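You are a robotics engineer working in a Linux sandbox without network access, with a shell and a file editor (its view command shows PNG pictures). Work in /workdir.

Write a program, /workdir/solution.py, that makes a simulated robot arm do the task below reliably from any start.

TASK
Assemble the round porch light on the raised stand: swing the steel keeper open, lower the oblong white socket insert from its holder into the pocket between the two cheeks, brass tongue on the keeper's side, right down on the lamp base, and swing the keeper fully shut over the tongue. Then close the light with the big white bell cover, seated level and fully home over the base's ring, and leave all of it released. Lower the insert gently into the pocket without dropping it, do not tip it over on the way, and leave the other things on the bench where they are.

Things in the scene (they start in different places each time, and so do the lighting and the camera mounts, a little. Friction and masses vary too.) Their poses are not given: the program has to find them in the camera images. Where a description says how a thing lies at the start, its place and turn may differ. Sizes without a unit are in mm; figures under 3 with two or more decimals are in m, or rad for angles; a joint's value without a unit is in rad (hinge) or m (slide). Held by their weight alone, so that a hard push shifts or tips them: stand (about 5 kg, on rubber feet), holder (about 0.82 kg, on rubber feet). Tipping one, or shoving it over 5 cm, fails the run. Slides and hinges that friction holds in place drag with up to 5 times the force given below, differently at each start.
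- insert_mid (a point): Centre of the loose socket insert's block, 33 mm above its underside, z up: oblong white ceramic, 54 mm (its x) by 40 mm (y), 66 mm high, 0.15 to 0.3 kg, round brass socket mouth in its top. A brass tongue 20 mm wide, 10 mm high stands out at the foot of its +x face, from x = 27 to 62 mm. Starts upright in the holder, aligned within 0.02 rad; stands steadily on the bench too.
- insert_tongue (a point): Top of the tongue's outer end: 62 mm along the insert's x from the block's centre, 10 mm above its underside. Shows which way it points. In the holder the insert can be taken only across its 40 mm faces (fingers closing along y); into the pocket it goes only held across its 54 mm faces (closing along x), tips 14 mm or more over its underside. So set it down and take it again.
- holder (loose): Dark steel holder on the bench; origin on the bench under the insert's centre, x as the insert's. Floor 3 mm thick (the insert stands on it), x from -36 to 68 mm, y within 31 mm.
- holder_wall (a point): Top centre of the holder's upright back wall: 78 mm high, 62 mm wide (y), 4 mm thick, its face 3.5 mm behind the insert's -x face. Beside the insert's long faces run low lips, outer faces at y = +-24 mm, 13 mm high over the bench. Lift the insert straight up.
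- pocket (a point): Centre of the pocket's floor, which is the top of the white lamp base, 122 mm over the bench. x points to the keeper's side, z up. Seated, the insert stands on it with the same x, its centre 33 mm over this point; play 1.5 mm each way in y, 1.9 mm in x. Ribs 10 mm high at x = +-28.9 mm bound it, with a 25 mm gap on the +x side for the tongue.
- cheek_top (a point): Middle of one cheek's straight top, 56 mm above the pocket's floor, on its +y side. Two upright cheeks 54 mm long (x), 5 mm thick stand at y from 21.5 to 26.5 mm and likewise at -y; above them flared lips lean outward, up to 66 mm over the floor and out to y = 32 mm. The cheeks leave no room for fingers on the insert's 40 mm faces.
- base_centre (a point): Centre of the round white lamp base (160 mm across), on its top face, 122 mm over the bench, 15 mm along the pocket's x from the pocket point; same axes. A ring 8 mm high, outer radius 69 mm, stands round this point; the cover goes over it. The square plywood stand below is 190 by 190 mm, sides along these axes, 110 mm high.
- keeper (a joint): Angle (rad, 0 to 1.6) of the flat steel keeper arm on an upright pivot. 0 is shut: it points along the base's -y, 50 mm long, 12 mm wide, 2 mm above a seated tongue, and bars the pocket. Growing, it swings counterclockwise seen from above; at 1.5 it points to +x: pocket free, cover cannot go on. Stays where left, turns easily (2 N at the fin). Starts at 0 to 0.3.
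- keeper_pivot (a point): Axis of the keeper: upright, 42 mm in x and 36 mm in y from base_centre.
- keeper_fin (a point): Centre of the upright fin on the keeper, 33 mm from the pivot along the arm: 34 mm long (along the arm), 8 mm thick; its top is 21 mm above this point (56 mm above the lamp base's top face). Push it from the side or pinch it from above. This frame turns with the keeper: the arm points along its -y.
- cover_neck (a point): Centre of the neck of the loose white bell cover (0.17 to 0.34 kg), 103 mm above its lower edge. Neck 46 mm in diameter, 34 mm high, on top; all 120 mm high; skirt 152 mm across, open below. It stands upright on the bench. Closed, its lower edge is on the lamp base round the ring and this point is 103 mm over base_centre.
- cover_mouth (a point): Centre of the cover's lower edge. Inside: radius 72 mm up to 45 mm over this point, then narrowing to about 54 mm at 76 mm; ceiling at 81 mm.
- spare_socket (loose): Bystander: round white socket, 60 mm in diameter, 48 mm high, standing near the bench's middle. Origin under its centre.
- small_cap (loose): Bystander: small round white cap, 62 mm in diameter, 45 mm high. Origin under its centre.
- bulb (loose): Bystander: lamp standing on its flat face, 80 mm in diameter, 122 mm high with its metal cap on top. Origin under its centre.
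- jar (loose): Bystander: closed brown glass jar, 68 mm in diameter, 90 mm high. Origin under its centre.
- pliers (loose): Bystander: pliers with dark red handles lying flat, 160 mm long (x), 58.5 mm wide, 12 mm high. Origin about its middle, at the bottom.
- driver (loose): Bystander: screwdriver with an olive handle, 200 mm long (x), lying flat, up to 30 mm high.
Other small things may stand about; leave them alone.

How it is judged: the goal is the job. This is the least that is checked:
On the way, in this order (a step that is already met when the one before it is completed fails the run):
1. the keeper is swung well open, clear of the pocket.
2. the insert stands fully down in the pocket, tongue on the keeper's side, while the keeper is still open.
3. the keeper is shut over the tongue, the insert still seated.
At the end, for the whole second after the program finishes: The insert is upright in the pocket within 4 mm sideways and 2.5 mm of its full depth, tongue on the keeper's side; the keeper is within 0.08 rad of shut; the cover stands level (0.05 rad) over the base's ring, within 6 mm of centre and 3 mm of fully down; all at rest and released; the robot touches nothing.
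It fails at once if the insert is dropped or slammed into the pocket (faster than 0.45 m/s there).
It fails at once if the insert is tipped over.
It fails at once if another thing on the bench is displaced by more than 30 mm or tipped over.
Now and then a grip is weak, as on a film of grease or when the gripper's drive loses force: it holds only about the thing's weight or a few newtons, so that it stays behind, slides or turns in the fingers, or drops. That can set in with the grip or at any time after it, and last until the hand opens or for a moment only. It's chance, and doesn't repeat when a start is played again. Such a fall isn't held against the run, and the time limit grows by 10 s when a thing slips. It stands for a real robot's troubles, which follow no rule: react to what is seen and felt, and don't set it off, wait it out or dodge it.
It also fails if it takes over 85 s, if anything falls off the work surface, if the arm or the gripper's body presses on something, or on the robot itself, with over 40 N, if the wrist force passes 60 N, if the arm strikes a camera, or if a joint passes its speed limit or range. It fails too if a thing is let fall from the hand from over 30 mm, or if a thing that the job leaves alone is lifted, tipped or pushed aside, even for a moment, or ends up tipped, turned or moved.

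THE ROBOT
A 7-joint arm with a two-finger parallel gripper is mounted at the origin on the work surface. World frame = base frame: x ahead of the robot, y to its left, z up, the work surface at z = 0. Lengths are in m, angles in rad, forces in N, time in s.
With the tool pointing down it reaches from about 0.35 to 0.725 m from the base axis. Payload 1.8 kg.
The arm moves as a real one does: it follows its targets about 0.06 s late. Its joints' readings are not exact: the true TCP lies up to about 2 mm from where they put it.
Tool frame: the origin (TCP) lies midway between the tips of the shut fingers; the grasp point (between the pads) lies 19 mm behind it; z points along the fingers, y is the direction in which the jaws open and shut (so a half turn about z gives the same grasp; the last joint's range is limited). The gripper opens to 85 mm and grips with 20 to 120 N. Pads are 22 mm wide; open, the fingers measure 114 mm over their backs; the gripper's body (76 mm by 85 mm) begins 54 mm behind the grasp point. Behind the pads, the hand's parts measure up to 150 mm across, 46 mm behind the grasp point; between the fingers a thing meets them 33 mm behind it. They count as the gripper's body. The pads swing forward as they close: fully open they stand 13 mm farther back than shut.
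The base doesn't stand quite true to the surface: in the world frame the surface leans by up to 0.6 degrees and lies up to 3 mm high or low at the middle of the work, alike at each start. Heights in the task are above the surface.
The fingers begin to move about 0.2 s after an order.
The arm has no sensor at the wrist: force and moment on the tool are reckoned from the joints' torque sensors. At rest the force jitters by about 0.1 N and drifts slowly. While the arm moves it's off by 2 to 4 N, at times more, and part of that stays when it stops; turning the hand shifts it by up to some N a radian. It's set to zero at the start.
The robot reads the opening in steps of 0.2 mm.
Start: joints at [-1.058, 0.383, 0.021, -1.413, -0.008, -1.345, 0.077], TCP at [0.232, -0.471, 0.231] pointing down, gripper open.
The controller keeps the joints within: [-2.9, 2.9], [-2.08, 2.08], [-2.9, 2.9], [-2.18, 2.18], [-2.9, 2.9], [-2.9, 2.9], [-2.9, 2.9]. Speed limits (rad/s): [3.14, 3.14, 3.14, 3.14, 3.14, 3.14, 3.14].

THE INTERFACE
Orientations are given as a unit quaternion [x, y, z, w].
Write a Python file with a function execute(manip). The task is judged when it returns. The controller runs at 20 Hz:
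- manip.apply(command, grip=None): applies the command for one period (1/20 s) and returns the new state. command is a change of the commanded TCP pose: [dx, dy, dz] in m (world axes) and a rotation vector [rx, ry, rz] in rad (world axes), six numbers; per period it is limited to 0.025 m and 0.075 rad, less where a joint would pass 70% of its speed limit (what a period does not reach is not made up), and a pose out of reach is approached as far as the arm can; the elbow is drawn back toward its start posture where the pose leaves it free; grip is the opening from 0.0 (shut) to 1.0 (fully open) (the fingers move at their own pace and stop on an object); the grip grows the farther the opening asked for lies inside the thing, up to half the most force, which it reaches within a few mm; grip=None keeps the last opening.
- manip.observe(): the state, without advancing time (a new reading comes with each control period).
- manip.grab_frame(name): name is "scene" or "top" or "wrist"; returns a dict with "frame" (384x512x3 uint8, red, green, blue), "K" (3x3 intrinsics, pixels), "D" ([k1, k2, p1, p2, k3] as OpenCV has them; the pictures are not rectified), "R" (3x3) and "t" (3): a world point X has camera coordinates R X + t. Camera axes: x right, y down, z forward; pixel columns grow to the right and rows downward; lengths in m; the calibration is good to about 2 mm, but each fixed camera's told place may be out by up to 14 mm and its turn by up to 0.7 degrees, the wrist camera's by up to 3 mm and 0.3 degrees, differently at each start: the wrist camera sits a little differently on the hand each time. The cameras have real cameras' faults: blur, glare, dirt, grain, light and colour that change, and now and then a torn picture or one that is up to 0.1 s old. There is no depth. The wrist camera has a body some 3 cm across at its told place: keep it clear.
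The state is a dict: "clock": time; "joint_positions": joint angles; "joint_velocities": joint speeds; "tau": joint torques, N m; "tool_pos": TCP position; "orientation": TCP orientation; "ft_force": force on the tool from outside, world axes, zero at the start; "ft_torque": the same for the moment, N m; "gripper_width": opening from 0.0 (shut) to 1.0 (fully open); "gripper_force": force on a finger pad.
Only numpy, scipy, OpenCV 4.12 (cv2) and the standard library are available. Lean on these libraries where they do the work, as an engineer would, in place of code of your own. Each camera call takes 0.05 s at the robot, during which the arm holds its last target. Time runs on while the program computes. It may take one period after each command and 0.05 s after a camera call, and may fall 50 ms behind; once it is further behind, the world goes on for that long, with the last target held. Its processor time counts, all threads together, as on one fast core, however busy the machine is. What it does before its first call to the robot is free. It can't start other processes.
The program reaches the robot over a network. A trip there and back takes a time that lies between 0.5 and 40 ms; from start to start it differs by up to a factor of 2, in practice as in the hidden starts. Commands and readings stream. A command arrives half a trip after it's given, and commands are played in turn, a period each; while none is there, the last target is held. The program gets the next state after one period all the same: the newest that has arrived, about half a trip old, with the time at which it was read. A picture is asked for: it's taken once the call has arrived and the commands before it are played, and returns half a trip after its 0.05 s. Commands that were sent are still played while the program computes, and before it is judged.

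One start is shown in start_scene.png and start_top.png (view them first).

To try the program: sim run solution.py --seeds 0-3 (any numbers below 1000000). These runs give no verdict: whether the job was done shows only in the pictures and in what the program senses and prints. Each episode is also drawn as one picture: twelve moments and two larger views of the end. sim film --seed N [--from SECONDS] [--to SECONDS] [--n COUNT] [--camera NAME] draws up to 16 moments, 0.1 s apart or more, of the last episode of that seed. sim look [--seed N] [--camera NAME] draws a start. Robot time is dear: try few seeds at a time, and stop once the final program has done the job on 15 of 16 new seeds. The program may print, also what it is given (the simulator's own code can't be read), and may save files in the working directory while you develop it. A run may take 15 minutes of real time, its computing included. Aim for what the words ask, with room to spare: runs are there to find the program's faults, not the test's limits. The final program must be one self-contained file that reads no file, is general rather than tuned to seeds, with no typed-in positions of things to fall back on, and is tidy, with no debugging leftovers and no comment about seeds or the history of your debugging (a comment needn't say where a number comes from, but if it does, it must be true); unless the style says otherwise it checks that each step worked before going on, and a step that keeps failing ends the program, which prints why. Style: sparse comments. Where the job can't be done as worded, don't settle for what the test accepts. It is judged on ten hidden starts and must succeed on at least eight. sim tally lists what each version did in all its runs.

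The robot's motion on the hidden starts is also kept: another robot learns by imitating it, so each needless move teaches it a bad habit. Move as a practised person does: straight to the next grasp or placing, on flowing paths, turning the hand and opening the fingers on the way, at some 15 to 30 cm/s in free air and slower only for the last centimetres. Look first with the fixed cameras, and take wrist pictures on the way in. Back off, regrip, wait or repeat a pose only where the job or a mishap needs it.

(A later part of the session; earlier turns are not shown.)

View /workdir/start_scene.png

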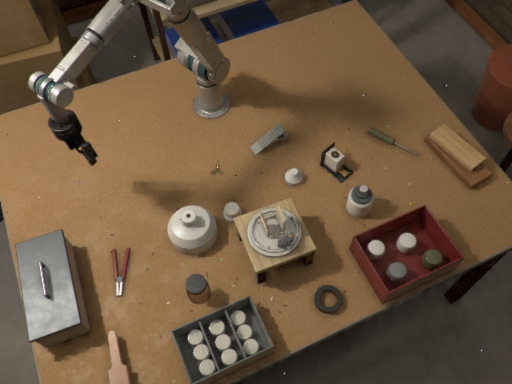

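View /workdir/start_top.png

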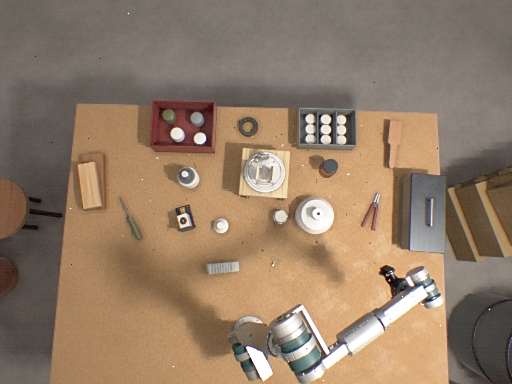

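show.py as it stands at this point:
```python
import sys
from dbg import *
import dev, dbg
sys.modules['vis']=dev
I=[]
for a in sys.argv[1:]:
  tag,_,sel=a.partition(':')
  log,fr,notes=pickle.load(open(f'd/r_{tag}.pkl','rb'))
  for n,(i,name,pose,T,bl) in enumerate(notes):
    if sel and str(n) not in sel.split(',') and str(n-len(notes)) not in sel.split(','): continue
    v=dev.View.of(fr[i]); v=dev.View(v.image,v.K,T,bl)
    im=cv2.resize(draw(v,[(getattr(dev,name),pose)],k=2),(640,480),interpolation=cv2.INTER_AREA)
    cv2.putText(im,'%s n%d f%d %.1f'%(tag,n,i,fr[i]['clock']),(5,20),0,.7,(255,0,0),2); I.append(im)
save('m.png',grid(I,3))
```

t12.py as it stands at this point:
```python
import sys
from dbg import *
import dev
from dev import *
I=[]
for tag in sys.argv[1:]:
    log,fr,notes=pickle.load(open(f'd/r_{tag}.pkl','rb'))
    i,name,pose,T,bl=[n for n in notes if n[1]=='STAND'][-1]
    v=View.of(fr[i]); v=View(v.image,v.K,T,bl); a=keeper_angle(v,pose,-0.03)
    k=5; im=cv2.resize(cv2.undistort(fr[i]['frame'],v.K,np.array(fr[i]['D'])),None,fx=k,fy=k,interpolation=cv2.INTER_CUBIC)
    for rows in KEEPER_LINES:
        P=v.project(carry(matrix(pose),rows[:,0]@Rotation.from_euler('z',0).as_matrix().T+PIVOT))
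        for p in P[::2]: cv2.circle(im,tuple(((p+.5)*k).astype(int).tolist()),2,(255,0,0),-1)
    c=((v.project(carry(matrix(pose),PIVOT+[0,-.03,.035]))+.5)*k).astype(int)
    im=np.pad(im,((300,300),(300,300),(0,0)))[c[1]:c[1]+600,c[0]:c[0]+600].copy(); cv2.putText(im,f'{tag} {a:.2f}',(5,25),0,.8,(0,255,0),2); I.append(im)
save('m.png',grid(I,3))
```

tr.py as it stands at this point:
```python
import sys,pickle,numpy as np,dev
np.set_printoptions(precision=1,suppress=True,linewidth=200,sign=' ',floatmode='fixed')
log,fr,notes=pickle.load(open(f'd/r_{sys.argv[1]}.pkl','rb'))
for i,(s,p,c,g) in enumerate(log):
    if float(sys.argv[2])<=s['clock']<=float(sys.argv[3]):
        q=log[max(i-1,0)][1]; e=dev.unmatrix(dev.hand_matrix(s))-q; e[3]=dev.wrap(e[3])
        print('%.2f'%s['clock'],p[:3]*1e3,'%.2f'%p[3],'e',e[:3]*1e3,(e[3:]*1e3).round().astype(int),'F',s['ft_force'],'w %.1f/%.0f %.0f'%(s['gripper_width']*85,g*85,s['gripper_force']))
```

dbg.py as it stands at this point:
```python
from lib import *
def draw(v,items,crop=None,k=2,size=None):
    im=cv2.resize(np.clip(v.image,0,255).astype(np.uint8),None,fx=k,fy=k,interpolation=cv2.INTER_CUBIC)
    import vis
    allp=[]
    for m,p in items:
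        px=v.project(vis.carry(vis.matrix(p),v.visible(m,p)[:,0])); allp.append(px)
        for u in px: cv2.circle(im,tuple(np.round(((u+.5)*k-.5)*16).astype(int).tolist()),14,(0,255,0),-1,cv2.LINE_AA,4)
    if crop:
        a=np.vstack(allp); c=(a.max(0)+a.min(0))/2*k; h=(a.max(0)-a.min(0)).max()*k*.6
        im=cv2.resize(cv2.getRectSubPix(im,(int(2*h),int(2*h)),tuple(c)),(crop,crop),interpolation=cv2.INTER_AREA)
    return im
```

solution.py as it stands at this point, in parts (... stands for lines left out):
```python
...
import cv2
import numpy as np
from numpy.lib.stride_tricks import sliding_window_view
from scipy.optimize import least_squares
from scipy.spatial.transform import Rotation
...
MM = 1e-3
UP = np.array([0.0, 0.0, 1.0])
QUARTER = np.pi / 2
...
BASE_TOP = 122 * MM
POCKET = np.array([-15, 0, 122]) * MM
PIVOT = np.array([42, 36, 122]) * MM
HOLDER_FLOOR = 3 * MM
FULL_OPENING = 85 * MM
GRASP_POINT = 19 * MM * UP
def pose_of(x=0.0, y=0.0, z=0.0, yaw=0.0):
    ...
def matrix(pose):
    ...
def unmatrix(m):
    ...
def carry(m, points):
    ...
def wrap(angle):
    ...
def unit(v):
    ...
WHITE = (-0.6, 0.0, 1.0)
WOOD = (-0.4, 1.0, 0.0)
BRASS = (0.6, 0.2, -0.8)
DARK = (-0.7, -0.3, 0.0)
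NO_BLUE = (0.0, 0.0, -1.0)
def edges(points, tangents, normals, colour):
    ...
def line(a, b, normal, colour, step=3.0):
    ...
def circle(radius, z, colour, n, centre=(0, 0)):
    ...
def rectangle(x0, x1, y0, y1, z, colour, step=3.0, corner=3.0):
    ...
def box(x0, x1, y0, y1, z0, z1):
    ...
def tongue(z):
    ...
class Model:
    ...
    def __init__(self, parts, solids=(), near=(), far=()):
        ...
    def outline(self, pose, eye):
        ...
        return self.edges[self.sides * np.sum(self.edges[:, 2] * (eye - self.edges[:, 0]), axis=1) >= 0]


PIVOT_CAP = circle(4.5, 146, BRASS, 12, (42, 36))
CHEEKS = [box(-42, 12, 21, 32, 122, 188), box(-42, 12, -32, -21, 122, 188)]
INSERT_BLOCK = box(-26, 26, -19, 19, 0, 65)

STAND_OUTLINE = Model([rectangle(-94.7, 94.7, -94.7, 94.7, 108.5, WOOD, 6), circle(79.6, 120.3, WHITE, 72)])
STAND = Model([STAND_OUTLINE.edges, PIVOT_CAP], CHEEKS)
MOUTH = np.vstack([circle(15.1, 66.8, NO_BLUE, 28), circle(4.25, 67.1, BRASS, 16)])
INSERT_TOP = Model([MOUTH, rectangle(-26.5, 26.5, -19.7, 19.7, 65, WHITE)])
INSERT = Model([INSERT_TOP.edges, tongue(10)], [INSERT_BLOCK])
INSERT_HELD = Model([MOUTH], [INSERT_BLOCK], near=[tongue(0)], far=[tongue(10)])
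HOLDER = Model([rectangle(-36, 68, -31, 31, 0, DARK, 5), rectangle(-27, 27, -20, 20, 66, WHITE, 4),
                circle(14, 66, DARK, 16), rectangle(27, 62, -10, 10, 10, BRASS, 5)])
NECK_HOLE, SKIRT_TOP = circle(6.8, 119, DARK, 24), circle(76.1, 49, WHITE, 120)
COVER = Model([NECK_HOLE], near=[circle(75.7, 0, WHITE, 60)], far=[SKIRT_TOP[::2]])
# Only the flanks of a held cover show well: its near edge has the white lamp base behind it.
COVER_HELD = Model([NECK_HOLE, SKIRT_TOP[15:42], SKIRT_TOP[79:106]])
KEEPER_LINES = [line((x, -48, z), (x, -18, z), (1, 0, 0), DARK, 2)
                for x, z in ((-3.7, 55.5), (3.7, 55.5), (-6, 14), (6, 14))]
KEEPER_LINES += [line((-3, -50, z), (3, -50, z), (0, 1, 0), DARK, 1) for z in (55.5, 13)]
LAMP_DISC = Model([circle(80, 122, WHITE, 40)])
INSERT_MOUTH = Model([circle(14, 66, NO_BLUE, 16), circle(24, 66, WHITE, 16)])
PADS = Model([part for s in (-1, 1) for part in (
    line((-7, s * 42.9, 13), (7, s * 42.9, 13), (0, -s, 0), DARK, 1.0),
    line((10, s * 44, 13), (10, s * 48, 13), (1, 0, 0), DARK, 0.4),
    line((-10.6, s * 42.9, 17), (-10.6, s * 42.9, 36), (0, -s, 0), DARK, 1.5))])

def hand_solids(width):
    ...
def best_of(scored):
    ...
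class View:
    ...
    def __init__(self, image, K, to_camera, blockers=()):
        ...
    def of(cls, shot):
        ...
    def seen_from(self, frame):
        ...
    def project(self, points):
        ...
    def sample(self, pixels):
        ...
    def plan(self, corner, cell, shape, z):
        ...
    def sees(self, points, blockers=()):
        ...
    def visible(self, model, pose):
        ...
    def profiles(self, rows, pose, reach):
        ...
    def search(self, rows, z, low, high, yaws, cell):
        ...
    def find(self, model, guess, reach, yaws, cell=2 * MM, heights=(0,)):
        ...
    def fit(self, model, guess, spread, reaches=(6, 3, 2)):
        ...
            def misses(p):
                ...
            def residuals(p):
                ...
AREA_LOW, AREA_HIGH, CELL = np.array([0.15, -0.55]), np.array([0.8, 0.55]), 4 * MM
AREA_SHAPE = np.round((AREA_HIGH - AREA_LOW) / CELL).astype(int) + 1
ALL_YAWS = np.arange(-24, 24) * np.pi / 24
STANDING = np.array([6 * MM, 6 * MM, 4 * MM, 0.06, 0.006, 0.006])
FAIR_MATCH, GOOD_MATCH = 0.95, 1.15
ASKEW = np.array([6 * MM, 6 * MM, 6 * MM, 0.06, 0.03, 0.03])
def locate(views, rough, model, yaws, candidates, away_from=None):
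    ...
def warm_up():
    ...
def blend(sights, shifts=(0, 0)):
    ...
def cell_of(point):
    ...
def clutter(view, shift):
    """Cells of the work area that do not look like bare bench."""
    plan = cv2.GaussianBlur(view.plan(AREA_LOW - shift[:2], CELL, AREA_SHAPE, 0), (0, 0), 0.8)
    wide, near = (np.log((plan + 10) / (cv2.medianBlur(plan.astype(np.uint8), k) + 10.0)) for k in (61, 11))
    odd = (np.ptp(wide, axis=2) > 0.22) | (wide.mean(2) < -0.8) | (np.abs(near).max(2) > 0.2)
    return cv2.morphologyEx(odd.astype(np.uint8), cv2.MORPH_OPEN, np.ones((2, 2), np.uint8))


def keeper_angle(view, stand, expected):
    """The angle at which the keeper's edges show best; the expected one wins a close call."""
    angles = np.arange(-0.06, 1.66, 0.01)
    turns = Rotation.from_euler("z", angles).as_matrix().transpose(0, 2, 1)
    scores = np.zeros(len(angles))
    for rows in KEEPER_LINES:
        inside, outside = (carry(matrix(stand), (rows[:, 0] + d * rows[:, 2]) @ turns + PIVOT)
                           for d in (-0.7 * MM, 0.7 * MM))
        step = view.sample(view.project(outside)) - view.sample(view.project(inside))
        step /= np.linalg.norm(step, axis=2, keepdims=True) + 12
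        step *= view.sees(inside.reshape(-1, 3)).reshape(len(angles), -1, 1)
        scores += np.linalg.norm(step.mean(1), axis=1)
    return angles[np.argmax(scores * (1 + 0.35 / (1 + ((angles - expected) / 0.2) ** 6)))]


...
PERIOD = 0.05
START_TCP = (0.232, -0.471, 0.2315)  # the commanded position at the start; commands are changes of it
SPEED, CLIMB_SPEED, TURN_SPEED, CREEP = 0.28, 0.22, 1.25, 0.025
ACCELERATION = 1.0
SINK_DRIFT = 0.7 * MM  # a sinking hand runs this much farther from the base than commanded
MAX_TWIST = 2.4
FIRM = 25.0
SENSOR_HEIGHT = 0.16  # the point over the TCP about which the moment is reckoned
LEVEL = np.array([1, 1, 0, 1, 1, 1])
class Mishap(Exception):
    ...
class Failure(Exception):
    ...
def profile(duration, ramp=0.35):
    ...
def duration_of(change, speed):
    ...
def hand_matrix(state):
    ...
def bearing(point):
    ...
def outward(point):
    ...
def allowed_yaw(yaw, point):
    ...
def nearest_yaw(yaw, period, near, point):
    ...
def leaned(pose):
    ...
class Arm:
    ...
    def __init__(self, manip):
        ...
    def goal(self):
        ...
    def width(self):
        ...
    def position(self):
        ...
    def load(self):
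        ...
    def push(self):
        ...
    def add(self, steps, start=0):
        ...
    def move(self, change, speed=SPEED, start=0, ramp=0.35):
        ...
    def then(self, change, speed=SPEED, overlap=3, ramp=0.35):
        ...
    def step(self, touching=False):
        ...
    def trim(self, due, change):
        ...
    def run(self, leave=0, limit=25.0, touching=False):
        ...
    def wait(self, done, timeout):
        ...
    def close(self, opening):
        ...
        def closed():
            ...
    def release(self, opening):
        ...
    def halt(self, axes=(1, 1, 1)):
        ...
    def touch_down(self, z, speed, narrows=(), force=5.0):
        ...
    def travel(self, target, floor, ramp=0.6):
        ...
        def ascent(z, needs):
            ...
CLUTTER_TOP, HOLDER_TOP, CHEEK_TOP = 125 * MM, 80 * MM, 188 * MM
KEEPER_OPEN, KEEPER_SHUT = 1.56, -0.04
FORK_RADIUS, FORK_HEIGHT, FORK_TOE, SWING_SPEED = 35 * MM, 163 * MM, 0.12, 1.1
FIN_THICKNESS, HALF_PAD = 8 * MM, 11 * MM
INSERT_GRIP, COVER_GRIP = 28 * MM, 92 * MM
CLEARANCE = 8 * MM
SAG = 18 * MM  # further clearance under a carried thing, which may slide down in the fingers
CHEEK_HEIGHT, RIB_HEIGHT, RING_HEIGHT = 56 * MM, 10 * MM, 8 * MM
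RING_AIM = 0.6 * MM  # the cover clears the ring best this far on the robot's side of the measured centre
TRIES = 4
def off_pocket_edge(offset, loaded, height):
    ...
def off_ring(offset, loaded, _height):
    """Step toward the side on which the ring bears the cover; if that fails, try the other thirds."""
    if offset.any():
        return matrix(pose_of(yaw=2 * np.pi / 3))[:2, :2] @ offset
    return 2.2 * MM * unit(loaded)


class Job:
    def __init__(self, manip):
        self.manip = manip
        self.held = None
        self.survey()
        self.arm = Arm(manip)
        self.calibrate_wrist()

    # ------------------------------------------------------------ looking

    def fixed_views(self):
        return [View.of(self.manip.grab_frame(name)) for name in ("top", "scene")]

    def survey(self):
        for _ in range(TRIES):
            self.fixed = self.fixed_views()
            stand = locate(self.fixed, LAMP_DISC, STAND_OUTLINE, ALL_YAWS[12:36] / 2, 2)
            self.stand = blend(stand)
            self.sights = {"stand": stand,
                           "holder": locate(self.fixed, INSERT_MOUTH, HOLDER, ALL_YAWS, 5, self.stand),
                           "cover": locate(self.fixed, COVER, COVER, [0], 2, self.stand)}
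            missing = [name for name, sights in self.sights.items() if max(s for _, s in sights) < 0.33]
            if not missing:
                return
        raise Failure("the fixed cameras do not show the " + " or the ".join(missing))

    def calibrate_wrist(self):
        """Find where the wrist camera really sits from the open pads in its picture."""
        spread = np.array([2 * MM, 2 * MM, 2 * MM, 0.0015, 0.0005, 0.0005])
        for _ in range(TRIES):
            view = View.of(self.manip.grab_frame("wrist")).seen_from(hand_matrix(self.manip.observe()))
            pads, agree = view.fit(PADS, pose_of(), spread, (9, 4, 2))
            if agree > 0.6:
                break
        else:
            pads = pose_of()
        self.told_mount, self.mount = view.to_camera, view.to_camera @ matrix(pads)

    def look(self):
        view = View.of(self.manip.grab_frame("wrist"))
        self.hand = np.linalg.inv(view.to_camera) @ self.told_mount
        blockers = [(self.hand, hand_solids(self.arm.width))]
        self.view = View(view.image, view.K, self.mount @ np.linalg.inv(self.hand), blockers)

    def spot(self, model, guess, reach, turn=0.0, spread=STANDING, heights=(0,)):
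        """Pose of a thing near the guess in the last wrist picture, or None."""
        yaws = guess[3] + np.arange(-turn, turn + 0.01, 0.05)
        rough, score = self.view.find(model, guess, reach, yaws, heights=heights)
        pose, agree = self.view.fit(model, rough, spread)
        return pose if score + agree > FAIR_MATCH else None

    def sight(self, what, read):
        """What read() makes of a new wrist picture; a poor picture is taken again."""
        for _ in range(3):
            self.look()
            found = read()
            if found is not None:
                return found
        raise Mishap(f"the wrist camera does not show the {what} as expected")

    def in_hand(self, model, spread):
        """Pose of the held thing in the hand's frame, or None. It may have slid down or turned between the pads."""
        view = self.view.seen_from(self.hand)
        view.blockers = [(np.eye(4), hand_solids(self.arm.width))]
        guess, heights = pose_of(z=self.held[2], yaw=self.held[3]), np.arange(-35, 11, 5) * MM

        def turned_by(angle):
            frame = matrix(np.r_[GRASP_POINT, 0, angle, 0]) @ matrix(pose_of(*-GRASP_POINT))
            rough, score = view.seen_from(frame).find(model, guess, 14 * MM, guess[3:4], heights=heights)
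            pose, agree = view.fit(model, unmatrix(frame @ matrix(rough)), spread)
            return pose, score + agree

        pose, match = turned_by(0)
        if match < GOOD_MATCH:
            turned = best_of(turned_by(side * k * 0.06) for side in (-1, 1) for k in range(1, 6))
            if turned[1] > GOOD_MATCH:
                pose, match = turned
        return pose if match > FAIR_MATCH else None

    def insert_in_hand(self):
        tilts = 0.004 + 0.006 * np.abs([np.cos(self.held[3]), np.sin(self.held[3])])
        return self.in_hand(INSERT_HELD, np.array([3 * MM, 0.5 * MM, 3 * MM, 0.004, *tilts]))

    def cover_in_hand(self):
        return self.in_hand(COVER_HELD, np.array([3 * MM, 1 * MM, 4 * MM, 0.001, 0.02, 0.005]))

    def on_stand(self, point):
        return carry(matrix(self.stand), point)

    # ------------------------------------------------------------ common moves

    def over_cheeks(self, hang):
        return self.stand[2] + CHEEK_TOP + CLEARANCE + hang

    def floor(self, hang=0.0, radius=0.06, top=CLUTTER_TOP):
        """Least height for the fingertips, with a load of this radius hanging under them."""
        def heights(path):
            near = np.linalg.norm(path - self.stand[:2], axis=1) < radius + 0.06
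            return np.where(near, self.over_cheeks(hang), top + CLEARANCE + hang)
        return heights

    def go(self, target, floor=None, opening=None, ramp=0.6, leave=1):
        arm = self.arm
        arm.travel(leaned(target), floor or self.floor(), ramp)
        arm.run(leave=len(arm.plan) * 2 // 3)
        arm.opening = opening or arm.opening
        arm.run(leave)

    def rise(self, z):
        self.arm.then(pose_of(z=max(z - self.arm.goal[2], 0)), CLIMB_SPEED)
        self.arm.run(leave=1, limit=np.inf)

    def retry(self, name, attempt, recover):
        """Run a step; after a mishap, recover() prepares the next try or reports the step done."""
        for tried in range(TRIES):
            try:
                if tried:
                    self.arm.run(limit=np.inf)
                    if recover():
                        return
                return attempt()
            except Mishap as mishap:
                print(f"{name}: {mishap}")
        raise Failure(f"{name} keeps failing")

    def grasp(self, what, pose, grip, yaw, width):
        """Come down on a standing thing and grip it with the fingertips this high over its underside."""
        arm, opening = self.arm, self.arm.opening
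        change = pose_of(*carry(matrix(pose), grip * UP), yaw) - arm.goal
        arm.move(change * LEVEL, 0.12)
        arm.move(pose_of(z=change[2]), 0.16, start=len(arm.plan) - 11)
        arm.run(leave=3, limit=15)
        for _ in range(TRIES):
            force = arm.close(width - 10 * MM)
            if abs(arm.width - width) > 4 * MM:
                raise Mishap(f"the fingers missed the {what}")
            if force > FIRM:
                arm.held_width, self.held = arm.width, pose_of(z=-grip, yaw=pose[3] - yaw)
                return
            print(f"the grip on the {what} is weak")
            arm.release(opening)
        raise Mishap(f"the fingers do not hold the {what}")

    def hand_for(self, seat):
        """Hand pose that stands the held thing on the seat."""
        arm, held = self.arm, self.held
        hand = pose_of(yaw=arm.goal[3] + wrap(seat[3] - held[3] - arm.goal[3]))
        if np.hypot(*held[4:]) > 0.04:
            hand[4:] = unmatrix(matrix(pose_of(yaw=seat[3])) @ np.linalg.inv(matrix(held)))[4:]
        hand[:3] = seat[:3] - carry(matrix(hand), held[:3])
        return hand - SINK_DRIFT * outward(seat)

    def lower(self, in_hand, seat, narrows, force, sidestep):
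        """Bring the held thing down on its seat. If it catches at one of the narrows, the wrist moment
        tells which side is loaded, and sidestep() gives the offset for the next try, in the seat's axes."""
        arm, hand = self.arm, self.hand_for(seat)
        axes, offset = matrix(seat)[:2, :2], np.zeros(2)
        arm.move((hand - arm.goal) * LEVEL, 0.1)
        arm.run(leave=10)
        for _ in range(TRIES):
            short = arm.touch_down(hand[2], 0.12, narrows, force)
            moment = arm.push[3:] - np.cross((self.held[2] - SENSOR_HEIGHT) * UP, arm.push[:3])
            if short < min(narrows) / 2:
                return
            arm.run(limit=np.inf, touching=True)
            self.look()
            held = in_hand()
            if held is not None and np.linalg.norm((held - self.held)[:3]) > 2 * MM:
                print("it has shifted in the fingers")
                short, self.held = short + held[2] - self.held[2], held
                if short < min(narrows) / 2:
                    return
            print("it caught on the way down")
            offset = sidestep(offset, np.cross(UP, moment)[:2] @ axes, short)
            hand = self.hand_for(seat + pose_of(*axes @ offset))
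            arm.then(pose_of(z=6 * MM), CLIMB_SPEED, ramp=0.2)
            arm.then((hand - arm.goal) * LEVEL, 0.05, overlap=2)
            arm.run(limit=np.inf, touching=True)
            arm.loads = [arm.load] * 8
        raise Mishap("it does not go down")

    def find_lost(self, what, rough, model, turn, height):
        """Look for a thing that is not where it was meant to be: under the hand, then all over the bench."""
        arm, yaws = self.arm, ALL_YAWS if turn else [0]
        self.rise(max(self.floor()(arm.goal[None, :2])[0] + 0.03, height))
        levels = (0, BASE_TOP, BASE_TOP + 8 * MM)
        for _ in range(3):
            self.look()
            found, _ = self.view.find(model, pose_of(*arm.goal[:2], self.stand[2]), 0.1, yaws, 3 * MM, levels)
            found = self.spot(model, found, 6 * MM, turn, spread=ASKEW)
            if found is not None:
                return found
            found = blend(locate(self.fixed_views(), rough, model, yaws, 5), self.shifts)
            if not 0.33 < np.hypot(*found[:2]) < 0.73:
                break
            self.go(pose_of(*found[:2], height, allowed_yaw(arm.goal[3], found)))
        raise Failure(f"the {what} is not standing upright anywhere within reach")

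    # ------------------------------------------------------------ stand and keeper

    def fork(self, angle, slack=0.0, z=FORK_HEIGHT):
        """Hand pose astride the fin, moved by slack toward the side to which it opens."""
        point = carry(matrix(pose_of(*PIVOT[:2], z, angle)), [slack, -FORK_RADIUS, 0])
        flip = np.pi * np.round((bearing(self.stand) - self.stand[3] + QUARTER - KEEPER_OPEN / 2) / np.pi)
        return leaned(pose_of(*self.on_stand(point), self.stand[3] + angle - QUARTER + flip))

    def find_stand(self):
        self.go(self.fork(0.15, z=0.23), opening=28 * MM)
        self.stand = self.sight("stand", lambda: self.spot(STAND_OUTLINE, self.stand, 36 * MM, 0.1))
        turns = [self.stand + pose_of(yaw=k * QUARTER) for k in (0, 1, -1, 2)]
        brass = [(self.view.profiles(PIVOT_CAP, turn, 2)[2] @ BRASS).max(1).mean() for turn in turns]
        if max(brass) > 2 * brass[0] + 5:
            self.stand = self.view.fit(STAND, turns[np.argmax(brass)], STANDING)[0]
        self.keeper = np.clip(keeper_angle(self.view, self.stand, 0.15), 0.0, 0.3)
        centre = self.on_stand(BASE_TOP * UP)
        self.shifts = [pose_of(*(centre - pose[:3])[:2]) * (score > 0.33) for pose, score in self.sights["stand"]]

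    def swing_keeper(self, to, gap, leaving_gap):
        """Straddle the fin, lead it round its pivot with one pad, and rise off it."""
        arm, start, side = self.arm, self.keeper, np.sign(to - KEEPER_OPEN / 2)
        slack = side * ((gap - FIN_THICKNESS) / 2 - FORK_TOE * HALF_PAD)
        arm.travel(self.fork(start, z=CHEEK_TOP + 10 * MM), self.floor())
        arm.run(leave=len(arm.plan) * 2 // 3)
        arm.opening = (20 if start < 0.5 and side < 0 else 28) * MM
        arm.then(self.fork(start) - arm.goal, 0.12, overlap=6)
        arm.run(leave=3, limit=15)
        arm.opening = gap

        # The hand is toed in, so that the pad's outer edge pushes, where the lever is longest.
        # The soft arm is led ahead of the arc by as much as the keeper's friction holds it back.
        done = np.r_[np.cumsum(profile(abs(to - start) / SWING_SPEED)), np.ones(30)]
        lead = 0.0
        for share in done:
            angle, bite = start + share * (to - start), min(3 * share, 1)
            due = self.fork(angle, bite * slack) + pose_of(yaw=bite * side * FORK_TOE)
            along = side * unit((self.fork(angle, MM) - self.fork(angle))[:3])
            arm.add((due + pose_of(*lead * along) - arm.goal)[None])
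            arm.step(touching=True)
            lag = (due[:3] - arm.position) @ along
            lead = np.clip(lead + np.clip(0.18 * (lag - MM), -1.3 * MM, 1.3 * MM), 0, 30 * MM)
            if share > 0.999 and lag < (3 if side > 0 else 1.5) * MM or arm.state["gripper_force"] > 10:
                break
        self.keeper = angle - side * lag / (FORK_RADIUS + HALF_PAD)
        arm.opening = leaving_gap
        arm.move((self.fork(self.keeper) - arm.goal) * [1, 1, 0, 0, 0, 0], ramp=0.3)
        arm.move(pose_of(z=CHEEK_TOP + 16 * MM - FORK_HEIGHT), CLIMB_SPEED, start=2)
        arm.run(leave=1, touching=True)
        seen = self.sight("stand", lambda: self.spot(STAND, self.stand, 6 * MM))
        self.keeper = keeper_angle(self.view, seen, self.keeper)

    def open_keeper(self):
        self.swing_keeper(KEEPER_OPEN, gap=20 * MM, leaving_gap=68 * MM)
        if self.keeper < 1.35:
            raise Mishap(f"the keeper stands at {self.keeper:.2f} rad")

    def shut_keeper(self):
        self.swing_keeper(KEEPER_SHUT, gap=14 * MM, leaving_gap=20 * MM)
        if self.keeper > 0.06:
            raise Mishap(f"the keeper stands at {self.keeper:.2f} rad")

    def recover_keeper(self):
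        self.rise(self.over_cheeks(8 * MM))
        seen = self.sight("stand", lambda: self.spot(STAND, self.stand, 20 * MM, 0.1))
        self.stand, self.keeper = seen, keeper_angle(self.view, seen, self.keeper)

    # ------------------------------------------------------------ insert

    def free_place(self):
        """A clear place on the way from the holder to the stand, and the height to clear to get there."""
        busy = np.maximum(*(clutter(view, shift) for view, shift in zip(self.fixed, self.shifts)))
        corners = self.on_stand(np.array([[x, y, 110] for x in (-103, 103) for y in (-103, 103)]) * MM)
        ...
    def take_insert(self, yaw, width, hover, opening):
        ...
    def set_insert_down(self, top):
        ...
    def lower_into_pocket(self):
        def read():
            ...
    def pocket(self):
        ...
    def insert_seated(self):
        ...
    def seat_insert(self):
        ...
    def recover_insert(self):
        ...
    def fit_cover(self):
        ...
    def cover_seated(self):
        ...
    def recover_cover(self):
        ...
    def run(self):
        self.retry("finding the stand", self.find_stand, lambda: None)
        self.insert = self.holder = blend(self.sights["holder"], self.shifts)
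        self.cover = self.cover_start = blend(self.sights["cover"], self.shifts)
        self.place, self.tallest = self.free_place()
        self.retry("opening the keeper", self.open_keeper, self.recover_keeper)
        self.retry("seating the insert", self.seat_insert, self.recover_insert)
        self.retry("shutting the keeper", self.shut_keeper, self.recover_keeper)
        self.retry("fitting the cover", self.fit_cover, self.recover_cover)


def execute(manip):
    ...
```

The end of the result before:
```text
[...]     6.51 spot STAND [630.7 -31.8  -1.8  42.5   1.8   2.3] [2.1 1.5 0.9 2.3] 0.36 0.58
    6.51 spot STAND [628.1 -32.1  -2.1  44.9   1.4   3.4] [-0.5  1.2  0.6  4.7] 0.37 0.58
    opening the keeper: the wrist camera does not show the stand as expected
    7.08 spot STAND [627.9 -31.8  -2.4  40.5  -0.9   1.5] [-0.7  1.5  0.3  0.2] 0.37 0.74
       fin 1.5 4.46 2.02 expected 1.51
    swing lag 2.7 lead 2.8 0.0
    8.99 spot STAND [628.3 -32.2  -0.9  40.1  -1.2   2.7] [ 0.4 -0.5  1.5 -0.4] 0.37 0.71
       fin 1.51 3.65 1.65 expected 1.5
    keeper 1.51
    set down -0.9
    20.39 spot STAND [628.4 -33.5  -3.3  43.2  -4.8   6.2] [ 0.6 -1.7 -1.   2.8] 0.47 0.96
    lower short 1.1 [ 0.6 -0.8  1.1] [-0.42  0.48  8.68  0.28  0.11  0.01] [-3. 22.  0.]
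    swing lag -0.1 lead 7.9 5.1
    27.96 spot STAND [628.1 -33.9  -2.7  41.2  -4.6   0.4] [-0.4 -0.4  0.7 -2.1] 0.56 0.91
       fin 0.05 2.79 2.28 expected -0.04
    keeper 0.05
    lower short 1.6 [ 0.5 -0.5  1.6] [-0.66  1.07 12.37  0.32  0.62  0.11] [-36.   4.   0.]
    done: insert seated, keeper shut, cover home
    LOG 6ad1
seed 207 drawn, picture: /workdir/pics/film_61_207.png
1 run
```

```bash
cd /workdir && python3 show.py 6ad1:1,2,4,5 64af:1 397e:1; cp m.png m2.png; python3 t12.py 6ad1 9c39 64af 945a 9c2f fd39; python3 tr.py 6ad1 27.1 28
```

View /workdir/m2.png

View /workdir/m.png

```text
   fin 0.05 2.79 2.28 expected -0.03
   fin 0.04 3.23 2.83 expected -0.03
   fin -0.01 3.71 1.94 expected -0.03
   fin 0.05 3.59 2.35 expected -0.03
   fin -0.03 4.12 2.63 expected -0.03
   fin -0.02 4.24 2.46 expected -0.03
27.11 [661.1 -32.9 159.8] -1.57 e [ 7.0  2.7 -1.4] [ 21   0  14] F [ 5.1 -1.6  1.6] w 14.1/14 3
27.16 [659.7 -32.5 159.8] -1.61 e [ 6.9  2.2 -1.4] [22 -1 13] F [ 5.2 -1.4  0.6] w 14.1/14 3
27.21 [658.8 -32.2 159.8] -1.65 e [ 6.8  1.9 -1.4] [21 -1 13] F [ 4.9 -1.5  0.7] w 14.1/14 3
27.26 [658.4 -32.0 159.8] -1.67 e [ 7.3  1.6 -1.3] [19 -1 15] F [ 8.0 -0.5  0.5] w 14.1/14 4
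27.31 [658.4 -31.9 159.8] -1.68 e [ 7.9  1.6 -1.3] [17 -1 17] F [ 9.0 -1.1 -0.9] w 14.1/14 5
27.36 [658.5 -31.8 159.8] -1.69 e [ 8.1  1.6 -1.3] [13 -1 18] F [ 9.0 -1.4 -1.7] w 14.1/14 5
27.41 [658.7 -31.8 159.8] -1.69 e [ 8.1  1.6 -1.3] [  9   0  18] F [ 9.0 -1.2 -1.0] w 14.1/20 5
27.46 [659.9 -31.8 159.8] -1.69 e [ 7.8  1.6 -1.3] [ 7 -1 18] F [ 8.4 -1.6 -0.7] w 14.1/20 5
27.51 [662.0 -31.8 160.2] -1.69 e [ 6.8  1.6 -1.3] [ 6 -1 17] F [ 6.8 -1.7 -1.7] w 14.1/20 4
27.56 [664.7 -31.8 161.8] -1.69 e [ 4.7  1.7 -1.4] [ 5 -1 14] F [ 6.0 -2.4 -3.6] w 14.1/20 3
27.61 [666.8 -31.8 165.6] -1.69 e [ 0.3  2.1 -2.7] [ 3  1  2] F [-1.1 -3.1 -2.7] w 18.7/20 0
27.66 [667.9 -31.8 171.9] -1.69 e [-2.2  2.4 -3.8] [ 2  2 -6] F [-2.6 -2.7 -2.8] w 20.0/20 0
27.71 [668.2 -31.8 180.1] -1.69 e [-1.6  1.5 -4.6] [ 2  0 -5] F [-1.4 -1.9 -2.5] w 20.0/20 0
27.76 [668.2 -31.8 188.3] -1.69 e [ 0.1  1.1 -5.9] [ 2 -1 -2] F [-1.3 -1.0 -0.4] w 20.0/20 0
27.81 [668.2 -31.8 194.7] -1.69 e [ 0.5  1.2 -8.0] [ 1  0 -3] F [-1.4 -0.8 -2.9] w 20.0/20 0
27.86 [668.2 -31.8 198.6] -1.69 e [ 0.5  1.3 -8.0] [ 1  0 -4] F [-1.6 -1.0 -1.0] w 20.0/20 0
27.91 [668.2 -31.8 200.4] -1.69 e [ 0.7  0.6 -6.6] [ 1 -2 -3] F [-0.7 -1.5 -1.7] w 20.0/20 0
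27.96 [668.2 -31.8 200.8] -1.69 e [ 0.7  0.8 -5.1] [ 0 -1 -2] F [ 0.1 -1.5 -0.5] w 20.0/20 0
```

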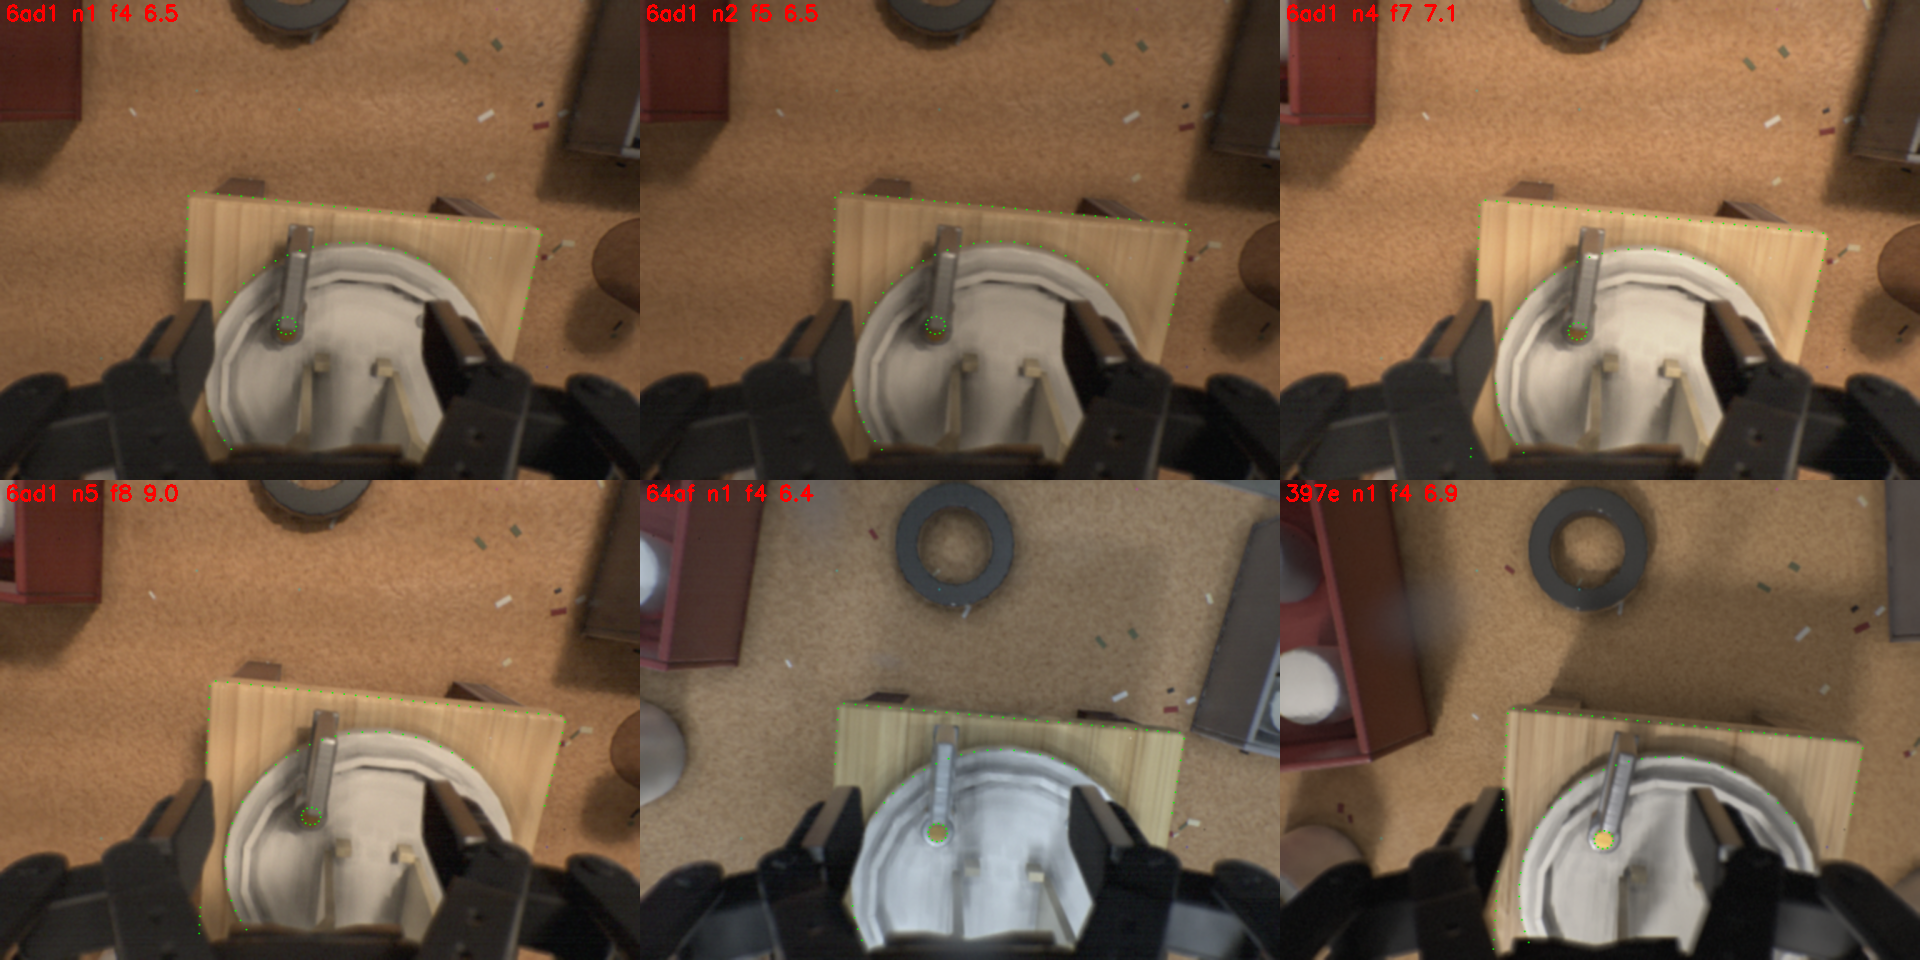

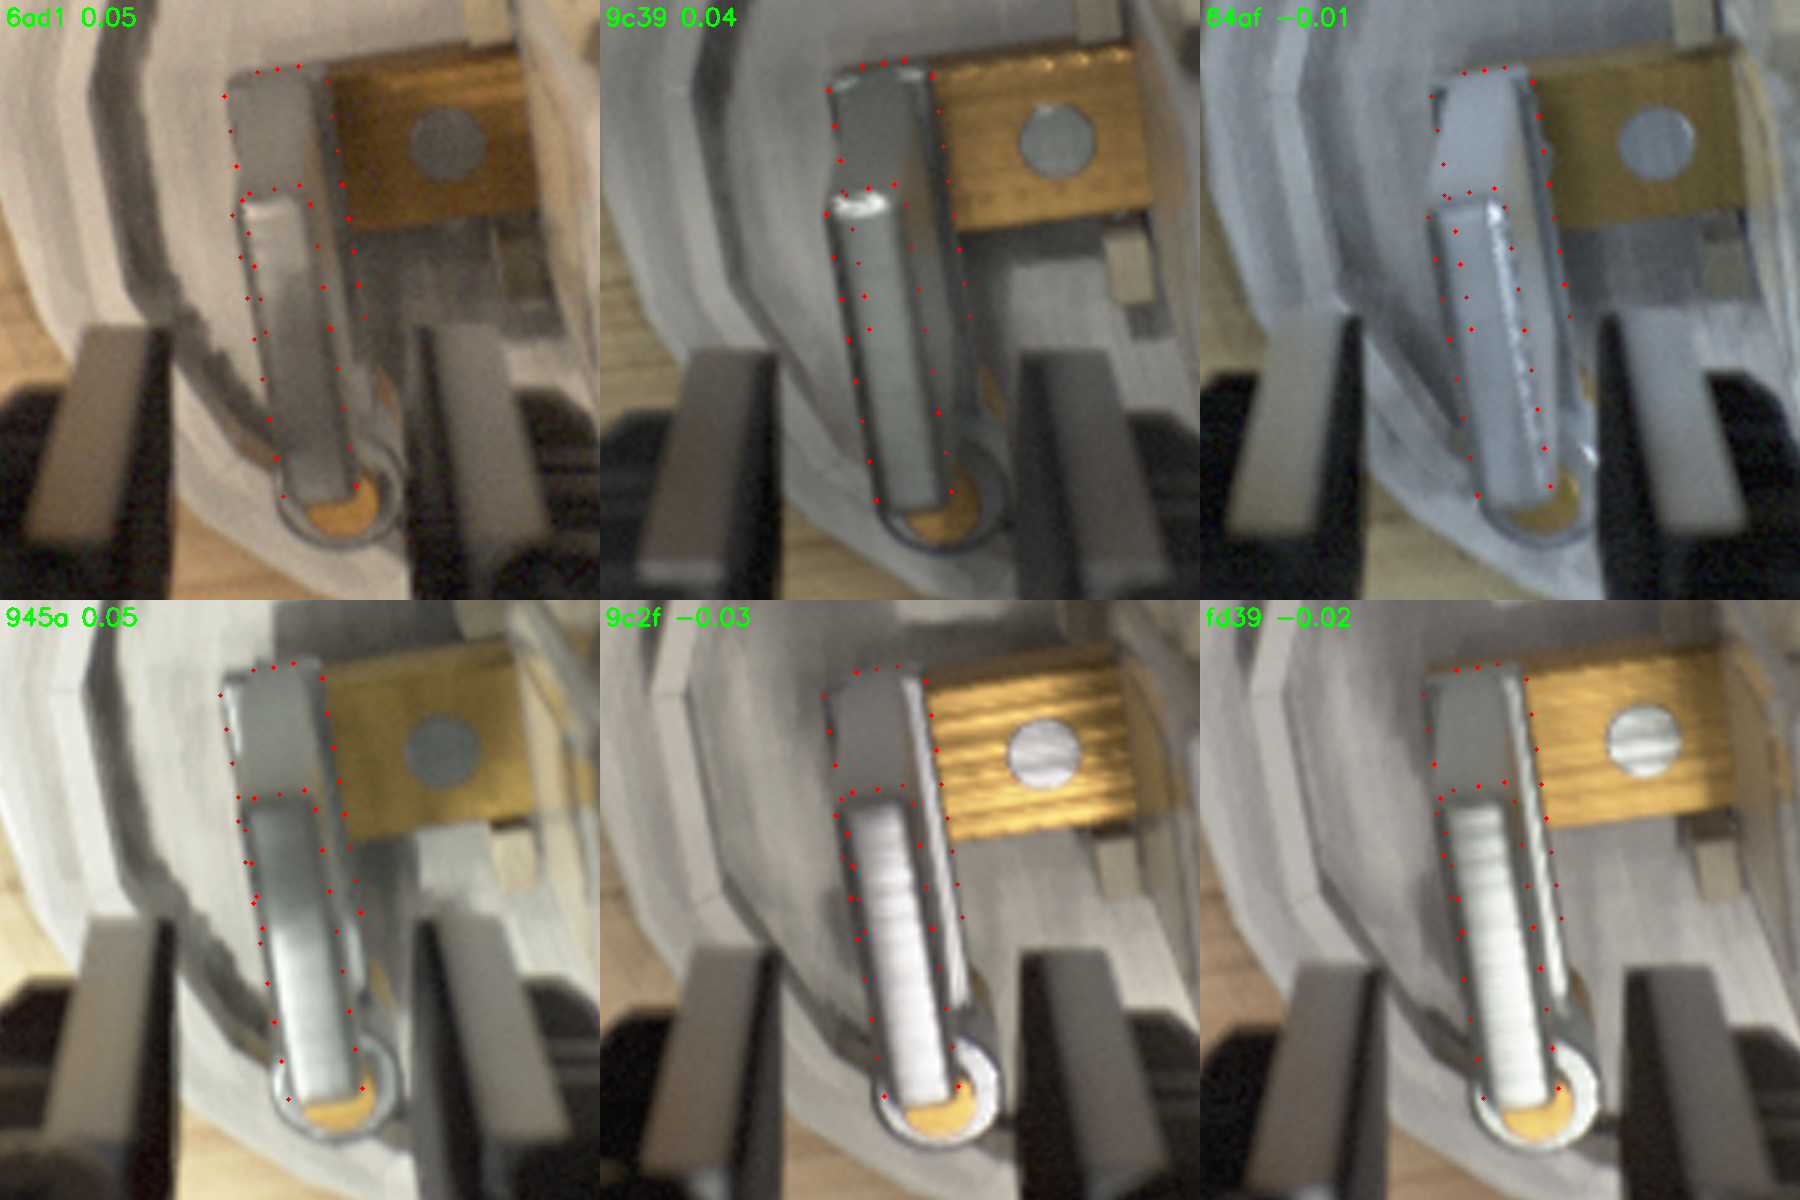

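```bash
cd /workdir && cp solution.py solution_b.py && python3 - <<'E'
s=open('dev.py').read()
def R(a,b):
    global s
    assert s.count(a)==1,(s.count(a),a); s=s.replace(a,b)
def B(a,b,new):
    global s
    i=s.index(a); j=s.index(b,i); s=s[:i]+new+s[j:]
R("LAMP_DISC = ","KEEPER_OVER_TONGUE = line((-6, -44, 13), (-6, -28, 13), (-1, 0, 0), BRASS, 1)\nLAMP_DISC = ")
B("    scores = np.zeros(len(angles))\n",'    print("   fin"','''
    def colour_step(rows):
        inside, outside = (carry(matrix(stand), (rows[:, 0] + d * rows[:, 2]) @ turns + PIVOT)
                           for d in (-0.7 * MM, 0.7 * MM))
        step = view.sample(view.project(outside)) - view.sample(view.project(inside))
        step /= np.linalg.norm(step, axis=2, keepdims=True) + 12
        return np.mean(step * view.sees(inside.reshape(-1, 3)).reshape(len(angles), -1, 1), axis=1)

    scores = sum(np.linalg.norm(colour_step(rows), axis=1) for rows in KEEPER_LINES)
    if over_tongue:
        scores += 4 * np.maximum(colour_step(KEEPER_OVER_TONGUE) @ BRASS, 0)
''')
R("def keeper_angle(view, stand, expected):","def keeper_angle(view, stand, expected, over_tongue=False):")
B('        seen = self.sight("stand", lambda: self.spot(STAND, self.stand, 6 * MM))\n        self.keeper','    # ------------------------------------------------------------ insert','''
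    def keeper_stands(self, shut):
        """Whether a new wrist picture shows the keeper shut, or else well open."""
        self.look()
        seen = self.spot(STAND, self.stand, 6 * MM)
        self.keeper = keeper_angle(self.view, self.stand if seen is None else seen, self.keeper, over_tongue=shut)
        print("keeper", round(self.keeper, 2))  #DBG
        return self.keeper < 0.055 if shut else self.keeper > 1.35

    def open_keeper(self):
        self.swing_keeper(KEEPER_OPEN, gap=20 * MM, leaving_gap=68 * MM)
        if not self.keeper_stands(shut=False):
            raise Mishap(f"the keeper stands at {self.keeper:.2f} rad")

    def shut_keeper(self):
        self.swing_keeper(KEEPER_SHUT, gap=14 * MM, leaving_gap=20 * MM)
        if not self.keeper_stands(shut=True):
            raise Mishap(f"the keeper stands at {self.keeper:.2f} rad")

    def recover_keeper(self, shut):
        self.rise(self.over_cheeks(8 * MM))
        return self.keeper_stands(shut)

''')
R("self.open_keeper, self.recover_keeper)","self.open_keeper, lambda: self.recover_keeper(shut=False))")
R("self.shut_keeper, self.recover_keeper)","self.shut_keeper, lambda: self.recover_keeper(shut=True))")
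open('dev.py','w').write(s)
E
cat > t16.py <<'E'
import glob,io,contextlib
from dbg import *
from dev import *
for fn in sorted(glob.glob('d/r_*.pkl')):
    log,fr,notes=pickle.load(open(fn,'rb')); out=[]; ins=False; first=None
    for i,name,pose,T,bl in notes:
        if name=='STAND_OUTLINE': first=pose
        if name=='STAND' and len(bl)>1: ins=True; first=pose
        if name!='STAND' or len(bl)>1: continue
        v=View.of(fr[i]); v=View(v.image,v.K,T,bl)
        with contextlib.redirect_stdout(io.StringIO()):
            e=-.03 if ins else 1.5
            out.append('%s %.2f/%.2f (known stand %.2f; no prior %.2f)'%('shut' if ins else 'open',keeper_angle(v,pose,e),keeper_angle(v,pose,e,ins),keeper_angle(v,first,e,ins),keeper_angle(v,pose,9,ins)))
    print(fn[4:8],*out[-2:])
E
python3 t16.py
```

```text
060d open 1.44/1.44 (known stand 1.51; no prior 1.44) shut -0.03/-0.01 (known stand -0.02; no prior -0.01)
09ff open 1.56/1.56 (known stand 1.57; no prior 1.56) shut -0.02/-0.01 (known stand -0.03; no prior -0.01)
1d1c open 1.57/1.57 (known stand 1.50; no prior 1.57)
3355 open 1.62/1.62 (known stand 1.63; no prior 1.62) shut 0.01/0.00 (known stand -0.01; no prior 0.00)
3646 open 1.09/1.09 (known stand 1.08; no prior 1.09) open 1.63/1.63 (known stand 1.61; no prior 1.63)
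397e open 1.47/1.47 (known stand 1.45; no prior 1.47) shut -0.02/-0.01 (known stand -0.01; no prior -0.01)
4aa6 open 1.51/1.51 (known stand 1.51; no prior 1.51) shut -0.01/-0.01 (known stand -0.02; no prior -0.01)
64af open 1.58/1.58 (known stand 1.56; no prior 1.58) shut -0.01/-0.01 (known stand -0.03; no prior -0.01)
6ad1 open 1.51/1.51 (known stand 1.52; no prior 1.51) shut 0.05/-0.01 (known stand -0.02; no prior -0.01)
70d4 open 1.53/1.53 (known stand 1.50; no prior 1.53) shut 0.02/0.02 (known stand 0.00; no prior 0.02)
7469 open 1.37/1.37 (known stand 1.40; no prior 1.37)
8048 open 1.50/1.50 (known stand 1.54; no prior 1.50)
945a open 1.63/1.63 (known stand 1.65; no prior 1.63) shut 0.05/0.00 (known stand -0.01; no prior 0.00)
9487 open 1.60/1.60 (known stand 1.60; no prior 1.60) shut 0.02/0.01 (known stand 0.00; no prior 0.01)
9a58 open 1.51/1.51 (known stand 1.48; no prior 1.51)
9bdc open 1.49/1.49 (known stand 1.51; no prior 1.49) shut -0.03/0.00 (known stand 0.00; no prior 0.00)
9c2f open 1.61/1.61 (known stand 1.61; no prior 1.61) shut -0.03/0.00 (known stand -0.02; no prior 0.00)
9c39 open 1.54/1.54 (known stand 1.57; no prior 1.54) shut 0.04/0.02 (known stand 0.00; no prior 0.02)
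9de5 open 1.60/1.60 (known stand 1.60; no prior 1.60) shut -0.03/-0.02 (known stand -0.03; no prior -0.02)
a3b6 open 1.48/1.48 (known stand 1.51; no prior 1.48)
b162 open 1.59/1.59 (known stand 1.63; no prior 1.59) shut 0.02/0.02 (known stand 0.00; no prior 0.02)
ecb6 open 1.53/1.53 (known stand 1.49; no prior 1.53) shut -0.02/-0.02 (known stand 0.00; no prior -0.02)
fc36 open 1.51/1.51 (known stand 1.46; no prior 1.51) shut 0.03/0.02 (known stand 0.02; no prior 0.02)
fd39 open 1.58/1.58 (known stand 1.61; no prior 1.58) shut -0.02/-0.01 (known stand 0.00; no prior -0.01)
```

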